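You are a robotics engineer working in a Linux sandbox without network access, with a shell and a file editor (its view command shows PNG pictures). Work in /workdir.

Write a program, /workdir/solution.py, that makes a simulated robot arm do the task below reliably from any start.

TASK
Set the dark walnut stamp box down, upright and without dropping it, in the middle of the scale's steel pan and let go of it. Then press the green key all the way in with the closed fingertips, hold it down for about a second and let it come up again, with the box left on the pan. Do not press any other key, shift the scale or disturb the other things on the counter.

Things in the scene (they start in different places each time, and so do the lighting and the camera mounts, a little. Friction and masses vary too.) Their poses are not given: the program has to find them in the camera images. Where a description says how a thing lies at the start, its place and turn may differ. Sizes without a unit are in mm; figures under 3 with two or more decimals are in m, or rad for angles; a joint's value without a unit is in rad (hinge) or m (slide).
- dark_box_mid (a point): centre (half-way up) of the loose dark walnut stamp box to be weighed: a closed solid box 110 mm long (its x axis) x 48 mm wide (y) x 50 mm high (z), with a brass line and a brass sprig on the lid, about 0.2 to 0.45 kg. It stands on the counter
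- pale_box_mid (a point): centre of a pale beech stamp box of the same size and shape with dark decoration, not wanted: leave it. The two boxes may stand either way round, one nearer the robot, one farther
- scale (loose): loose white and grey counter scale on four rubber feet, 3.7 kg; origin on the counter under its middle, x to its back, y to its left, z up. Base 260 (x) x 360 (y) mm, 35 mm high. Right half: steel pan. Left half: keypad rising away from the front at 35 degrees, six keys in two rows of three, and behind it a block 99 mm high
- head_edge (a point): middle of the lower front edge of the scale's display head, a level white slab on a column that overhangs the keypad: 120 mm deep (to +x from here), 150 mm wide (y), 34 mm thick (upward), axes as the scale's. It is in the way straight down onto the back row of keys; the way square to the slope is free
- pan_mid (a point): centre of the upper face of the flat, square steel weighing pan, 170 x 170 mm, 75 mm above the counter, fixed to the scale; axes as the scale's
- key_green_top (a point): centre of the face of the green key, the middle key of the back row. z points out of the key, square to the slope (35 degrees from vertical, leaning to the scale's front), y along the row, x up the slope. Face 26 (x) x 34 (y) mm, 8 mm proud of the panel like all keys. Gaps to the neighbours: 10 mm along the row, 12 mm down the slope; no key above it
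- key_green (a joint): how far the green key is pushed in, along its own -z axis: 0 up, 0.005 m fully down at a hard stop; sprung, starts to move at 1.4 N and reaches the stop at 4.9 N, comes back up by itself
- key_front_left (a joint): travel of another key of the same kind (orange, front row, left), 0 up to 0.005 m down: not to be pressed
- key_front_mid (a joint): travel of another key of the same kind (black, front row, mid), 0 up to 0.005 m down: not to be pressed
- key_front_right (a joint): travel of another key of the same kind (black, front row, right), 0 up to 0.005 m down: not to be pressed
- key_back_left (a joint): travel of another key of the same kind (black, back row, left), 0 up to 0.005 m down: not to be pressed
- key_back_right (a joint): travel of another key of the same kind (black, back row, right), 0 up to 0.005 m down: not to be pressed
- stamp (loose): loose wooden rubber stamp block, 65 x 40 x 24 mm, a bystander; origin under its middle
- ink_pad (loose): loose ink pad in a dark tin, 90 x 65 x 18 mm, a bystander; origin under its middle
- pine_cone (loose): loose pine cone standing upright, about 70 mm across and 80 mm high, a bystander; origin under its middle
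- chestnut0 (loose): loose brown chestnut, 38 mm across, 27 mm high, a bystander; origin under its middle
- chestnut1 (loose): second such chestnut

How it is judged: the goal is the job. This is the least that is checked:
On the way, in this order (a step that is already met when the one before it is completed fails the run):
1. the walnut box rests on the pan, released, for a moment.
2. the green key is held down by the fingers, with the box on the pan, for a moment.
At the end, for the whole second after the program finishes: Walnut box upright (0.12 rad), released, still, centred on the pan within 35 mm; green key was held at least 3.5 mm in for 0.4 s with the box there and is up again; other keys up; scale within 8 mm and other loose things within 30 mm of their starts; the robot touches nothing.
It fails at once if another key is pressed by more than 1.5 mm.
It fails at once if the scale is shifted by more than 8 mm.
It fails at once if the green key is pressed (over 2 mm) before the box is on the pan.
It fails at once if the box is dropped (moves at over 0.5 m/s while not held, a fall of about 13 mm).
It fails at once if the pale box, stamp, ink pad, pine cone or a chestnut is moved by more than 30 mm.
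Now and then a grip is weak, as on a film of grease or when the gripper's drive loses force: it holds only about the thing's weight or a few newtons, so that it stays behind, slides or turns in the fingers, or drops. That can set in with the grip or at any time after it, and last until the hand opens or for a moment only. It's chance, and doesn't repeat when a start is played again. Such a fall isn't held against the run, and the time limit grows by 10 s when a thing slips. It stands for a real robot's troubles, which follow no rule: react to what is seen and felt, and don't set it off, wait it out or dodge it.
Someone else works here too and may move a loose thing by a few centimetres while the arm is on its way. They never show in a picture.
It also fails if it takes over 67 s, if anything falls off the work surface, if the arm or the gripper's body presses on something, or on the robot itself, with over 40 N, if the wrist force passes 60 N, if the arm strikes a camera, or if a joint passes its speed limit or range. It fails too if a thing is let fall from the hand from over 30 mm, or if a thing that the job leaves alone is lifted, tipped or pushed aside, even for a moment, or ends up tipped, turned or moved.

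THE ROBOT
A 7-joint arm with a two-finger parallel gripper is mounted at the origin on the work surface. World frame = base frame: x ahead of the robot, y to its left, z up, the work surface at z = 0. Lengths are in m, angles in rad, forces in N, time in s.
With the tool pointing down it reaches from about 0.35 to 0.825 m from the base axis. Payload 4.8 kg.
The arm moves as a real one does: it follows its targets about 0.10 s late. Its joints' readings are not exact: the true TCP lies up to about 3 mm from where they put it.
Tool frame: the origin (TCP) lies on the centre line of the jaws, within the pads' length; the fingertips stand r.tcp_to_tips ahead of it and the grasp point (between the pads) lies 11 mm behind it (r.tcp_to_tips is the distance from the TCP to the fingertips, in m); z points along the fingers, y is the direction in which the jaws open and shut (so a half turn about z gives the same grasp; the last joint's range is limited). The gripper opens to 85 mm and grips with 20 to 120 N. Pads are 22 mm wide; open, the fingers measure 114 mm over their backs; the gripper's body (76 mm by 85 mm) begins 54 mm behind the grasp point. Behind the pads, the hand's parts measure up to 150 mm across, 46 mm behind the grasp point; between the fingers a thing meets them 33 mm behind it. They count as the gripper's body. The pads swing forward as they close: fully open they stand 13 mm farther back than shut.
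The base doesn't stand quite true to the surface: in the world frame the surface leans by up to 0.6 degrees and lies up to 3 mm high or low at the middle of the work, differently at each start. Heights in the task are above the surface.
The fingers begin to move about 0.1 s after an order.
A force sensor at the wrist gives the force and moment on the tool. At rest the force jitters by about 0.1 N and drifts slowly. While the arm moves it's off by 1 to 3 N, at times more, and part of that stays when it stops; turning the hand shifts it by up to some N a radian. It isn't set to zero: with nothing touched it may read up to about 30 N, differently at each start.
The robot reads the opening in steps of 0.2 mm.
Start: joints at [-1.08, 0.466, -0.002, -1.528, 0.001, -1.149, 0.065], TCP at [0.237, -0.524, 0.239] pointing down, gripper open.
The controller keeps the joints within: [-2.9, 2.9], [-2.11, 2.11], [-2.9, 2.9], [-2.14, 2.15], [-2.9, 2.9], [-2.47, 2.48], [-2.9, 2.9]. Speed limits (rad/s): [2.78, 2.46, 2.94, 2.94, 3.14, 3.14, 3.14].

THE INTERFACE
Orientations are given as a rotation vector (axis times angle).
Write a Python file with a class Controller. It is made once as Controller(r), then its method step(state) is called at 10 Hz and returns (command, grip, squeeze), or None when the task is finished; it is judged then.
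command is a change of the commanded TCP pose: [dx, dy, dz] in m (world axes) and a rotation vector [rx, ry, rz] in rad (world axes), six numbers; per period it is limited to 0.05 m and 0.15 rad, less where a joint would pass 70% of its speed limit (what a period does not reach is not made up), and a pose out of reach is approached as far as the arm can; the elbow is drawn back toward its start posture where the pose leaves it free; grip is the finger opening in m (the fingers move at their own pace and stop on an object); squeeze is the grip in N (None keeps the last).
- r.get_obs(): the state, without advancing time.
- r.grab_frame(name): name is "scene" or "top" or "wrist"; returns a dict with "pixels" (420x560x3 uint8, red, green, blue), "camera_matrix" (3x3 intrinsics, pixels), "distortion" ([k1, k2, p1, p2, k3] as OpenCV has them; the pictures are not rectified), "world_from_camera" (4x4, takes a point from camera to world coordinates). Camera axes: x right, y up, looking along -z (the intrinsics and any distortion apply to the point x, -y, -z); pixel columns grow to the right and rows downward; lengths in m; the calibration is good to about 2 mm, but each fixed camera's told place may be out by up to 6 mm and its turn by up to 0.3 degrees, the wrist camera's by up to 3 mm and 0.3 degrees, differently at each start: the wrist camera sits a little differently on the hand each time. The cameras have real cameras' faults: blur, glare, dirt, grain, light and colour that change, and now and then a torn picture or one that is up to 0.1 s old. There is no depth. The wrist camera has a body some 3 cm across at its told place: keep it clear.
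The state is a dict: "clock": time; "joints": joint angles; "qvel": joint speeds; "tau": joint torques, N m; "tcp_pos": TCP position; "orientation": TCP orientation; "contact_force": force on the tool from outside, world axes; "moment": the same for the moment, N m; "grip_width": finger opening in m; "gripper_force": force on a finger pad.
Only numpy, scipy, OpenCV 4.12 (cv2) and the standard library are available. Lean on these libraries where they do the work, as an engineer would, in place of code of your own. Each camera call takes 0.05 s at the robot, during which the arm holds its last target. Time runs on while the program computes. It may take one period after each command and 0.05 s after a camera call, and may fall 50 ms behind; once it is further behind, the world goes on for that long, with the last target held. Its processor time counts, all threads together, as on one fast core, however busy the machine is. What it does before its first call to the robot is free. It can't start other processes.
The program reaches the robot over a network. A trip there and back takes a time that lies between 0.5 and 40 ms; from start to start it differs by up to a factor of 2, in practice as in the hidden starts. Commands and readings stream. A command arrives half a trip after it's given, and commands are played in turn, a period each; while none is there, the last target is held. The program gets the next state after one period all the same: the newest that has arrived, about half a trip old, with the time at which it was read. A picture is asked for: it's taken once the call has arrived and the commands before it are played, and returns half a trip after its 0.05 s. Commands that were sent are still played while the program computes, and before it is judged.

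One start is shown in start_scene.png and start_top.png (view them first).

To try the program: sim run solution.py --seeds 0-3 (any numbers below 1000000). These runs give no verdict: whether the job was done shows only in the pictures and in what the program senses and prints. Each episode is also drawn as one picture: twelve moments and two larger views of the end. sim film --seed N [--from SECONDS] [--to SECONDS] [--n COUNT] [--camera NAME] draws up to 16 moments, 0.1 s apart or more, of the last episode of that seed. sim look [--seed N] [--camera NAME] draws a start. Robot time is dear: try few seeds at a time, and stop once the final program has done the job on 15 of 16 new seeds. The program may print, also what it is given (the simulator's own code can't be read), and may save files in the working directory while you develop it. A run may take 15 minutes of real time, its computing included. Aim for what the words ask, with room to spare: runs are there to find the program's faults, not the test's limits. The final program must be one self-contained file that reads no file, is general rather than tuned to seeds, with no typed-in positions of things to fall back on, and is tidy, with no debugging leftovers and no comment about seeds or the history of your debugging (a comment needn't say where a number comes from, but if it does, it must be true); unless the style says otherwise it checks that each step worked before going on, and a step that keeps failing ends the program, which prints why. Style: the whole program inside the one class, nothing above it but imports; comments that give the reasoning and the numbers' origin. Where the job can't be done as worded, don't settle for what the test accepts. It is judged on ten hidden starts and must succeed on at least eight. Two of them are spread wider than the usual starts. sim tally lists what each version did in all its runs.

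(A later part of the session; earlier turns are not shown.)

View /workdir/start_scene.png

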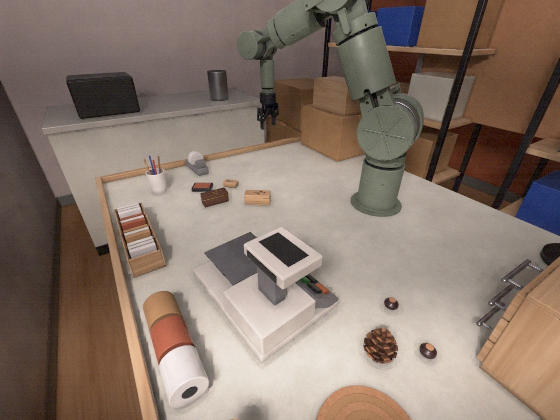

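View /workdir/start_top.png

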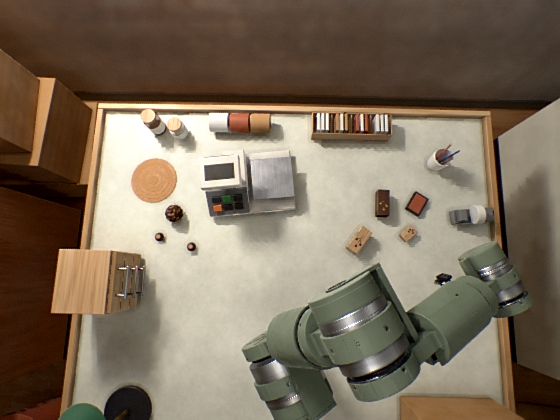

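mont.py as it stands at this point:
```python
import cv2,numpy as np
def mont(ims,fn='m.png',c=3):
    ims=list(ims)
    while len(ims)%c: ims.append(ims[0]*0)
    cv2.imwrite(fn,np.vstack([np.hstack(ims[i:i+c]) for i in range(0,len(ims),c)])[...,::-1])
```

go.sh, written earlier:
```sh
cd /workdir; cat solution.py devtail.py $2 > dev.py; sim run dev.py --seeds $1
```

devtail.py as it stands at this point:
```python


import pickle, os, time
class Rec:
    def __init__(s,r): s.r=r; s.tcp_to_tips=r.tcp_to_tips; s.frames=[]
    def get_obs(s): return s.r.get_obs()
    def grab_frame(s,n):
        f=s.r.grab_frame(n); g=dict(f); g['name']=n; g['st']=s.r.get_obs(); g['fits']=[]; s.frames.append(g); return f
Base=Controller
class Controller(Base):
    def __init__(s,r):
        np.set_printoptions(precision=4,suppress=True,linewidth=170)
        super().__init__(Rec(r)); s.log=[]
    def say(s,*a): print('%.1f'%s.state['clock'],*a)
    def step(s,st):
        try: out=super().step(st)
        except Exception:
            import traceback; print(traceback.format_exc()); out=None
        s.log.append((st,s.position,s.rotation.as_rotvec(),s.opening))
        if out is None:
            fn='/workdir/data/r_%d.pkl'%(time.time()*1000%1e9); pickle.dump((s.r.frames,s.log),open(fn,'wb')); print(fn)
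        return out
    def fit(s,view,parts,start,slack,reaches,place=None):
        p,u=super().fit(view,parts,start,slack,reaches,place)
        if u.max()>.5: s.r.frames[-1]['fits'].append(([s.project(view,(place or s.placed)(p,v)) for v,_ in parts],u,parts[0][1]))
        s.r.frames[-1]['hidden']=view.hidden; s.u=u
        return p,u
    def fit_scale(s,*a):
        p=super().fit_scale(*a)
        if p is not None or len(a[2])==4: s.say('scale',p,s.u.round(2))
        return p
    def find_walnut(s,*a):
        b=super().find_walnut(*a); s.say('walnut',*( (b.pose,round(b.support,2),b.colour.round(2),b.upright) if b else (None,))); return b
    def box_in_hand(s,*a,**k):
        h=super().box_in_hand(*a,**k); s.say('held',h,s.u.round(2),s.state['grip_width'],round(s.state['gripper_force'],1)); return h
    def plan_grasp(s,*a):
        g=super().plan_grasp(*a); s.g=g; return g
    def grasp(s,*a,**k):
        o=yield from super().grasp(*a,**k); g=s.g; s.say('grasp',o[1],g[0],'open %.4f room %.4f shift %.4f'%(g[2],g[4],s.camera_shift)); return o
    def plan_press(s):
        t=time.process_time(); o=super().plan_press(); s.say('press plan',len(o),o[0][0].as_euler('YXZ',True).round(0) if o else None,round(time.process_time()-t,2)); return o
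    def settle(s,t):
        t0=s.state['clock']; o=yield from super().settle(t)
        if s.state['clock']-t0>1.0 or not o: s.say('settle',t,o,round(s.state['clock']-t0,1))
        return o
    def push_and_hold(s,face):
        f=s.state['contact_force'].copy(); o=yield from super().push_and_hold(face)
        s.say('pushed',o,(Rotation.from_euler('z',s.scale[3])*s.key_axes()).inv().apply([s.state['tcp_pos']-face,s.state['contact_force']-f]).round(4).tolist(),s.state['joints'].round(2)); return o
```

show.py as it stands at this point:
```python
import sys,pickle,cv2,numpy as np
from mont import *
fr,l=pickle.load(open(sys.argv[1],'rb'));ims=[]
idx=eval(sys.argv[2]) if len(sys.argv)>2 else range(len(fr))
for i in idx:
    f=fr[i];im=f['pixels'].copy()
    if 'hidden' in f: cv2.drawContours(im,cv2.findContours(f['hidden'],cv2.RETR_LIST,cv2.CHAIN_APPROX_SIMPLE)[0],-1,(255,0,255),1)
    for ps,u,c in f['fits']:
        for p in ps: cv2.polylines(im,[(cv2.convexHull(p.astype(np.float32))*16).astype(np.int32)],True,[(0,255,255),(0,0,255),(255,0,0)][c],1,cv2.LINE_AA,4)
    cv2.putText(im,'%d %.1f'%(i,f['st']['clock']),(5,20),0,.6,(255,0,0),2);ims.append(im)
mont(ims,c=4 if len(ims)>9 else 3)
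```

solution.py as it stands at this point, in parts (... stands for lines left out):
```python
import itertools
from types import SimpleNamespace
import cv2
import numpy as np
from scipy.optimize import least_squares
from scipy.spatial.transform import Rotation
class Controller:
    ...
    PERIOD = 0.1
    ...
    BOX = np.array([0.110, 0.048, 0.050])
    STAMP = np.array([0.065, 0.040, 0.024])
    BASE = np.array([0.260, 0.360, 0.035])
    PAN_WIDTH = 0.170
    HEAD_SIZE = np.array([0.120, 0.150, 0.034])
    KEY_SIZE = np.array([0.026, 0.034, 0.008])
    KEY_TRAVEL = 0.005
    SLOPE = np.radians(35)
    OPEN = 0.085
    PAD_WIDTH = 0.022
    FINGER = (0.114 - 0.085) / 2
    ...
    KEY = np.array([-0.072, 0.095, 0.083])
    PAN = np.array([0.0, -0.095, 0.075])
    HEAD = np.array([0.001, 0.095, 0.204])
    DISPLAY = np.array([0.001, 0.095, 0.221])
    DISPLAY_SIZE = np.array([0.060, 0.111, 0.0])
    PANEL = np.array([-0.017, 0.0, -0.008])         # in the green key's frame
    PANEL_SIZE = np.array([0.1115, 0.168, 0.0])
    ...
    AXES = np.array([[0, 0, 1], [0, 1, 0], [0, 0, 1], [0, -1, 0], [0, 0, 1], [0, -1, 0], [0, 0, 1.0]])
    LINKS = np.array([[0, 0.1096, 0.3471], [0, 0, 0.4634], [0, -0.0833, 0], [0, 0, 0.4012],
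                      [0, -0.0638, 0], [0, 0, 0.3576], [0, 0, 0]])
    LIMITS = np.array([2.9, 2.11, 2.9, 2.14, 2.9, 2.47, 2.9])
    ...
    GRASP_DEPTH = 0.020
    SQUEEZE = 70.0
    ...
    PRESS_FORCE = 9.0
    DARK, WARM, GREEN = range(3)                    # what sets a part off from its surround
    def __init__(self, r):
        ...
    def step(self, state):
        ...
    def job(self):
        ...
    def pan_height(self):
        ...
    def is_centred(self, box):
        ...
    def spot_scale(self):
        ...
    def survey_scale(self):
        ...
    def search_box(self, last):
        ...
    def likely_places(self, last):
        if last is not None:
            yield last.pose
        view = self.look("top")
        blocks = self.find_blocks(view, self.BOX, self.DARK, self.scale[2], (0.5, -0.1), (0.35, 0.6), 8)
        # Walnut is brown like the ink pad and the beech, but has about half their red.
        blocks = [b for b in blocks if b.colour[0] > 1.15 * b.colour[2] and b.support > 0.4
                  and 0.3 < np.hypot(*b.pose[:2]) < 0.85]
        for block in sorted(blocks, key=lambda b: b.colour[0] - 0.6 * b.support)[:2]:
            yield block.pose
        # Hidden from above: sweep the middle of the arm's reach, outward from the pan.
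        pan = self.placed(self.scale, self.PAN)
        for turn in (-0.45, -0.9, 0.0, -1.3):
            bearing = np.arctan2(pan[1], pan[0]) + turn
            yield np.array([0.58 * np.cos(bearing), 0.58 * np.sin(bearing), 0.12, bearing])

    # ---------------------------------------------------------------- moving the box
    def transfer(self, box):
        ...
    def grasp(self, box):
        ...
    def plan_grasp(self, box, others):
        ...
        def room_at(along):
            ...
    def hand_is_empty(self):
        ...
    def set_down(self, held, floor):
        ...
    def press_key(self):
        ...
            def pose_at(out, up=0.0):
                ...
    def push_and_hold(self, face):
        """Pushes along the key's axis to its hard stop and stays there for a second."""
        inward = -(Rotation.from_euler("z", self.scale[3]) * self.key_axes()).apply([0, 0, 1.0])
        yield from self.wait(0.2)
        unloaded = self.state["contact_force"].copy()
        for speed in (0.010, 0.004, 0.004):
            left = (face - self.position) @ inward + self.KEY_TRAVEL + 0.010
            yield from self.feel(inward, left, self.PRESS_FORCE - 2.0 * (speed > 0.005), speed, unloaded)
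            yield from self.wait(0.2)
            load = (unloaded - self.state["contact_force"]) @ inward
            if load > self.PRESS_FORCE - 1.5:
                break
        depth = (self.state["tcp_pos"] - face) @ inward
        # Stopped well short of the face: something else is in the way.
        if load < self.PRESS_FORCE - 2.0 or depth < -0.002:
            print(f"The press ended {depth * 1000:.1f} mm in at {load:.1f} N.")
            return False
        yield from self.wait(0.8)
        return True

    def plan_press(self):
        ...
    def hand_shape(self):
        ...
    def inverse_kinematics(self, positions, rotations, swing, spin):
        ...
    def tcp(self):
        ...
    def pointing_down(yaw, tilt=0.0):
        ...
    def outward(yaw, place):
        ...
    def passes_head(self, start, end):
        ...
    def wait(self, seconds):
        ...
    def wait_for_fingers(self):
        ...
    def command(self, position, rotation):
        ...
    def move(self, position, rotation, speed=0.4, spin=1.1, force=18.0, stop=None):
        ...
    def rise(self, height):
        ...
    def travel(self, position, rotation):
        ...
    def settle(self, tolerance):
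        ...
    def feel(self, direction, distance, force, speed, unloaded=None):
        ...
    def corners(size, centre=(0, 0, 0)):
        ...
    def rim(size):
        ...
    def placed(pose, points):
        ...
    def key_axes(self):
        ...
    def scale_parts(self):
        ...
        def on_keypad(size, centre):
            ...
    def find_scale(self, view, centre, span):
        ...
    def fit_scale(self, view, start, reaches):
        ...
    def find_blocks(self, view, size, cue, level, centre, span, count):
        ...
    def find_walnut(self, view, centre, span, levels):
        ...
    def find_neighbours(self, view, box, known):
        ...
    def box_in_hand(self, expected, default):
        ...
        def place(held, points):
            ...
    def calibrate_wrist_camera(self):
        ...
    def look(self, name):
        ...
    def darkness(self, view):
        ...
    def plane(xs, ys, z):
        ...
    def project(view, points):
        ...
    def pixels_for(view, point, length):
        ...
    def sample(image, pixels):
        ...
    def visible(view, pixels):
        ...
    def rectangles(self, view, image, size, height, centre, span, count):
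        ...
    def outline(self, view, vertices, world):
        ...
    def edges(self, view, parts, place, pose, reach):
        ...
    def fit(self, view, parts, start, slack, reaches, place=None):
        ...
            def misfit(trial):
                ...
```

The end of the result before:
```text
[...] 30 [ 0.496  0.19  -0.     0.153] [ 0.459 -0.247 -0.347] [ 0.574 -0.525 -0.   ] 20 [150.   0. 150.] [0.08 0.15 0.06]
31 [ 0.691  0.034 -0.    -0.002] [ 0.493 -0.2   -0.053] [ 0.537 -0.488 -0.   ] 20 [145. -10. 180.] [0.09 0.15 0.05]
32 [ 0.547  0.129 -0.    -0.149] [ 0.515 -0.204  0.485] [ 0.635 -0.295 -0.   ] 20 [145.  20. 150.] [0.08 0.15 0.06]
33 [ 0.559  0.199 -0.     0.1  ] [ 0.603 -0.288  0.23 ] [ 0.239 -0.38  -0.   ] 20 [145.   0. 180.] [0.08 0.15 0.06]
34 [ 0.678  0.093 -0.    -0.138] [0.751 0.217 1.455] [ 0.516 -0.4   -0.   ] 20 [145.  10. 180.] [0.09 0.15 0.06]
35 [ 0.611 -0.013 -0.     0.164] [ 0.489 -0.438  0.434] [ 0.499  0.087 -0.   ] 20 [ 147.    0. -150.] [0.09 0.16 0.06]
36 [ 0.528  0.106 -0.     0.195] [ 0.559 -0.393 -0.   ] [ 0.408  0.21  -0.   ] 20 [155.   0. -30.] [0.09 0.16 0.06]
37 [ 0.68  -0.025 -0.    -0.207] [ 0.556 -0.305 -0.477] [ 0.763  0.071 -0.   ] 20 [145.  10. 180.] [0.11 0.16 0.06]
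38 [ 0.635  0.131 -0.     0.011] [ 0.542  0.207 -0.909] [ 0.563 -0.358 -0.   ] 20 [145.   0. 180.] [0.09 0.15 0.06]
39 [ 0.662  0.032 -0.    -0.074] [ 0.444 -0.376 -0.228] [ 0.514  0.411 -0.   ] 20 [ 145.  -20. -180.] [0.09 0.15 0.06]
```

```bash
cd /workdir; python3 - <<'E'
s=open('solution.py').read()
a=s.index("        # Walnut is brown like"); b=s.index("            yield block.pose")
s=s[:a]+'''        blocks = [b for b in blocks if b.colour[0] > 1.15 * b.colour[2] and b.support > 0.4
                  and 0.3 < np.hypot(*b.pose[:2]) < 0.85]

        def doubt(block):
            # Walnut is brown like the ink pad and the beech, but has about half their red.
            # Display, keys and pine cone can pass for it too, so the keypad's side comes last.
            left = Rotation.from_euler("z", -self.scale[3]).apply(block.pose[:3] - self.scale[:3])[1] > 0
            return block.colour[0] - 0.6 * block.support + 0.6 * left

        for block in sorted(blocks, key=doubt)[:2]:
'''+s[b:]
open('solution.py','w').write(s)
E
sh go.sh 0
```

```text
seed 0: stopped at 35.43 s: the force at the wrist passed 60 N (35.43 s, 0.72 s of it while the program computed)
  peaks (forces smoothed over 0.04 s; joint_speed as a share of its limit): {'wrist_N': 60.57, 'joint_speed': 0.49}
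  printed:
    0.0 scale [ 0.6493  0.0322  0.     -0.3805] [0.83 1.   0.84 1.  ]
    3.9 scale [ 0.6415  0.0319  0.0085 -0.3803] [0.61 0.57 0.58 0.75]
    6.4 walnut [ 0.5593 -0.2595 -0.0017  0.0949] 0.96 [0.5  0.39 0.35] True
    7.8 walnut [ 0.5592 -0.26   -0.0033  0.0936] 0.92 [0.52 0.41 0.36] True
    9.2 walnut [ 0.5592 -0.2602 -0.0011  0.0976] 0.88 [0.56 0.44 0.41] False
    11.6 grasp True [ 0.5592 -0.2602  0.0289] open 0.0680 room 0.0910 shift -0.0008
    11.6 held [-0.0003  0.0009  0.0077  0.0189] [0.91] 0.047163 73.3
    12.1 held [-0.0003  0.0008  0.0077  0.0186] [0.88] 0.046925999999999995 72.2
    13.4 held [-0.0003  0.0007  0.007   0.0149] [0.88] 0.046925999999999995 72.3
    15.5 held [-0.0003  0.0006  0.0066  0.019 ] [0.9] 0.046925999999999995 72.2
    21.3 scale [ 0.6418  0.0319  0.0087 -0.3792] [0.52 0.53 0.52 0.75]
    21.3 walnut [ 0.6082 -0.0568  0.072  -0.3831] 0.93 [0.46 0.35 0.3 ] True
    21.3 press plan 20 [145.   0. 180.] 0.05
    24.4 scale None [1.   0.   0.26 0.  ]
    24.4 scale None [1.   0.   0.26 0.  ]
    24.4 scale None [1.   0.   0.26 0.  ]
    24.4 scale None [1.   0.   0.26 0.  ]
    27.1 scale [ 0.6419  0.0319  0.0087 -0.3792] [0.59 0.56 0.58 0.75]
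    30.7 scale [ 0.6378  0.0308  0.0088 -0.3917] [0.75 0.88 0.58 0.8 ]
seed 0 drawn, picture: /workdir/pics/film_3_0.png
1 run
```

View /workdir/pics/film_3_0.png

```bash
cd /workdir; ls data; sim film --seed 0 --from 23.5 --to 35.4 --n 12 --camera wrist;  sim film --seed 0 --from 32 --to 35.4 --n 8
```

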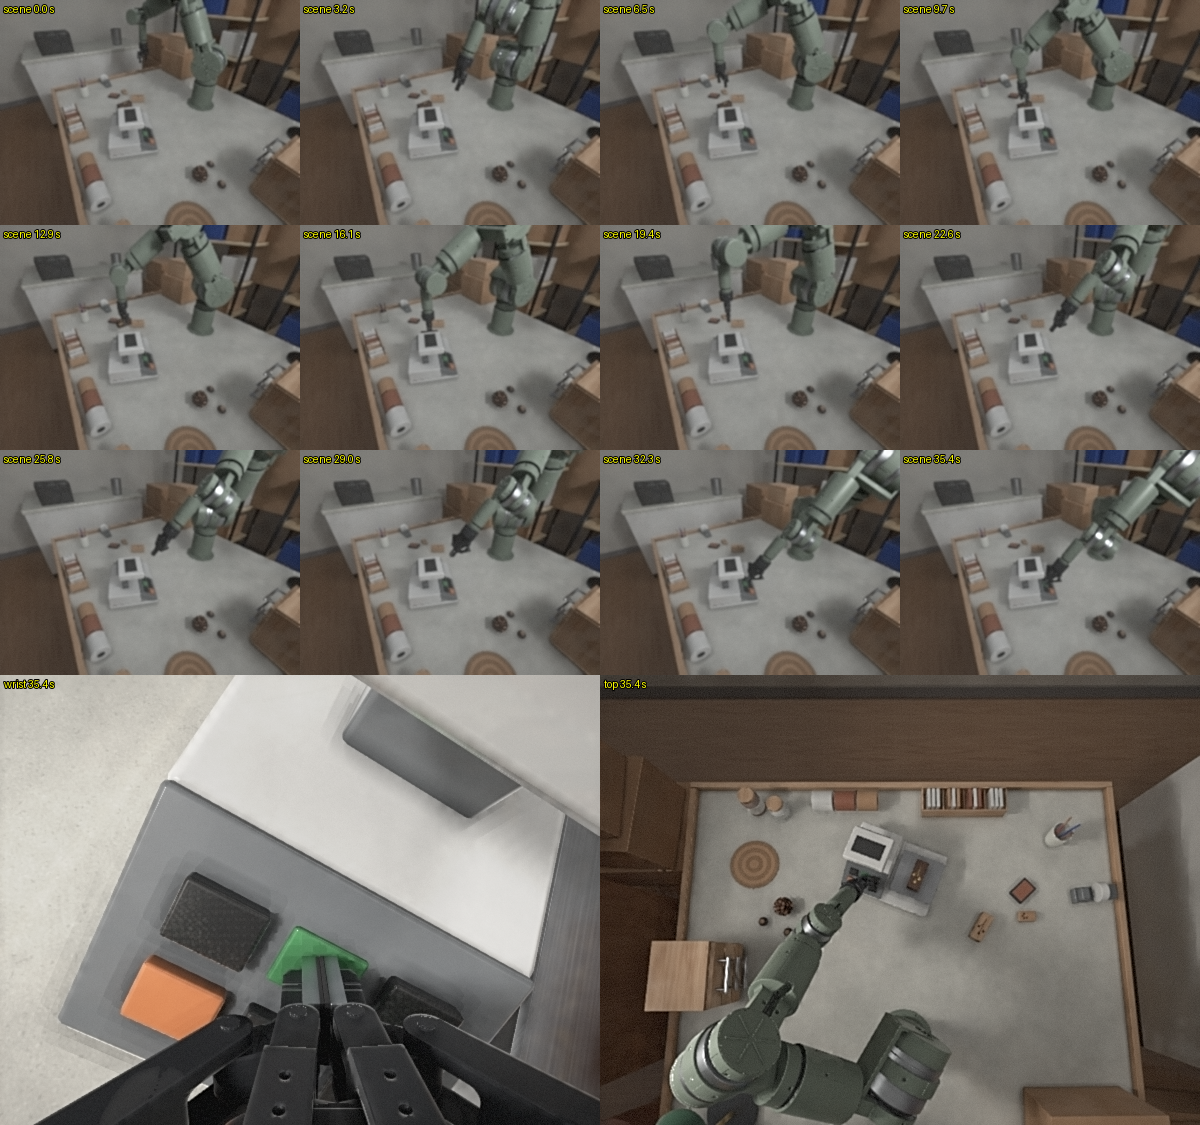

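```text
p1_0.pkl
picture: /workdir/pics/part_0_0.png
picture: /workdir/pics/part_1_0.png
```

```bash
cd /workdir; python3 - <<'E'
s=open('devtail.py').read()
s=s.replace("super().__init__(Rec(r)); s.log=[]","super().__init__(Rec(r)); s.n=0; fn='/workdir/data/r_%d.pkl'%(time.time()*1000%1e9); s.f=open(fn,'wb'); print(fn)")
a=s.index("        s.log.append");b=s.index("        return out")
s=s[:a]+"        pickle.dump((s.r.frames[s.n:],(st,s.position,s.rotation.as_rotvec(),s.opening)),s.f); s.f.flush(); s.n=len(s.r.frames)\n"+s[b:]
open('devtail.py','w').write(s)
s=open('show.py').read().replace("pickle.load(open(sys.argv[1],'rb'))","load(sys.argv[1])");open('show.py','w').write(s)
open('mont.py','a').write('''
import pickle
def load(fn):
    f=open(fn if '/' in fn else f'data/r_{fn}.pkl','rb');fr=[];l=[]
    while True:
        try: a,b=pickle.load(f)
        except Exception: return fr,l
        fr+=a;l.append(b)
''')
open('tr.py','w').write('''
import sys;from mont import *
np.set_printoptions(precision=1,suppress=True,linewidth=170)
fr,l=load(sys.argv[1])
for st,p,r,o in l:
    if float(sys.argv[2])<=st['clock']<=float(sys.argv[3]): print('%.2f'%st['clock'],p*1e3,st['tcp_pos']*1e3,st['contact_force'],'%.1f %.1f %.1f'%(o*1e3,st['grip_width']*1e3,st['gripper_force']),(st['joints']*57.3).round(0),(st['moment']*100).round(0))
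''')
s=open('solution.py').read()
s=s.replace("for speed in (0.010, 0.004, 0.004):","for speed in (0.003, 0.002, 0.002):")
open('solution.py','w').write(s)
E
sh go.sh 0 | tee o.txt; python3 show.py $(grep -o '/workdir/data.*pkl' o.txt)
```

View /workdir/m.png

```text
seed 0: ran (43.19 s, 0.73 s of it while the program computed)
  peaks (forces smoothed over 0.04 s; joint_speed as a share of its limit): {'wrist_N': 31.84, 'joint_speed': 0.49}
  printed:
    /workdir/data/r_214389609.pkl
    0.0 scale [ 0.6493  0.0322  0.     -0.3805] [0.83 1.   0.84 1.  ]
    3.9 scale [ 0.6415  0.0319  0.0086 -0.3804] [0.61 0.65 0.59 0.75]
    6.4 walnut [ 0.5593 -0.2595 -0.0017  0.0945] 0.96 [0.5  0.39 0.35] True
    7.9 walnut [ 0.5592 -0.26   -0.003   0.0948] 0.94 [0.52 0.41 0.36] True
    9.2 walnut [ 0.5592 -0.2602 -0.0012  0.0962] 0.86 [0.56 0.44 0.41] False
    11.6 grasp True [ 0.5592 -0.2602  0.0288] open 0.0680 room 0.0910 shift -0.0008
    11.6 held [-0.0003  0.0009  0.0077  0.0186] [0.89] 0.047163 73.2
    12.1 held [-0.0003  0.0007  0.0075  0.0184] [0.91] 0.046925999999999995 72.2
    13.4 held [-0.0003  0.0007  0.0069  0.0152] [0.91] 0.046925999999999995 72.3
    15.5 held [-0.0003  0.0007  0.0065  0.019 ] [0.9] 0.046925999999999995 72.2
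    21.4 scale [ 0.6418  0.0319  0.0086 -0.3792] [0.52 0.56 0.52 0.75]
    21.4 walnut [ 0.6075 -0.0562  0.0721 -0.379 ] 0.92 [0.47 0.35 0.3 ] True
    21.4 press plan 20 [145.   0. 180.] 0.05
    24.5 scale None [1.   0.   0.26 0.  ]
    24.5 scale None [1.   0.   0.26 0.  ]
    24.5 scale None [1.   0.   0.26 0.  ]
    24.5 scale None [1.   0.   0.26 0.  ]
    27.2 scale [ 0.642   0.032   0.0088 -0.3788] [0.61 0.64 0.58 0.75]
    30.8 scale [ 0.6378  0.0308  0.0088 -0.3918] [0.72 0.88 0.58 0.8 ]
    40.2 pushed True [[0.0006, -0.0006, -0.0077], [-7.334, -2.2531, 28.591]] [ 1.04  0.94 -0.68 -1.86  0.01 -0.14  0.54]
    Done: the box is on the pan and the green key was pressed and let up.
seed 0 drawn, picture: /workdir/pics/film_4_0.png
1 run
```

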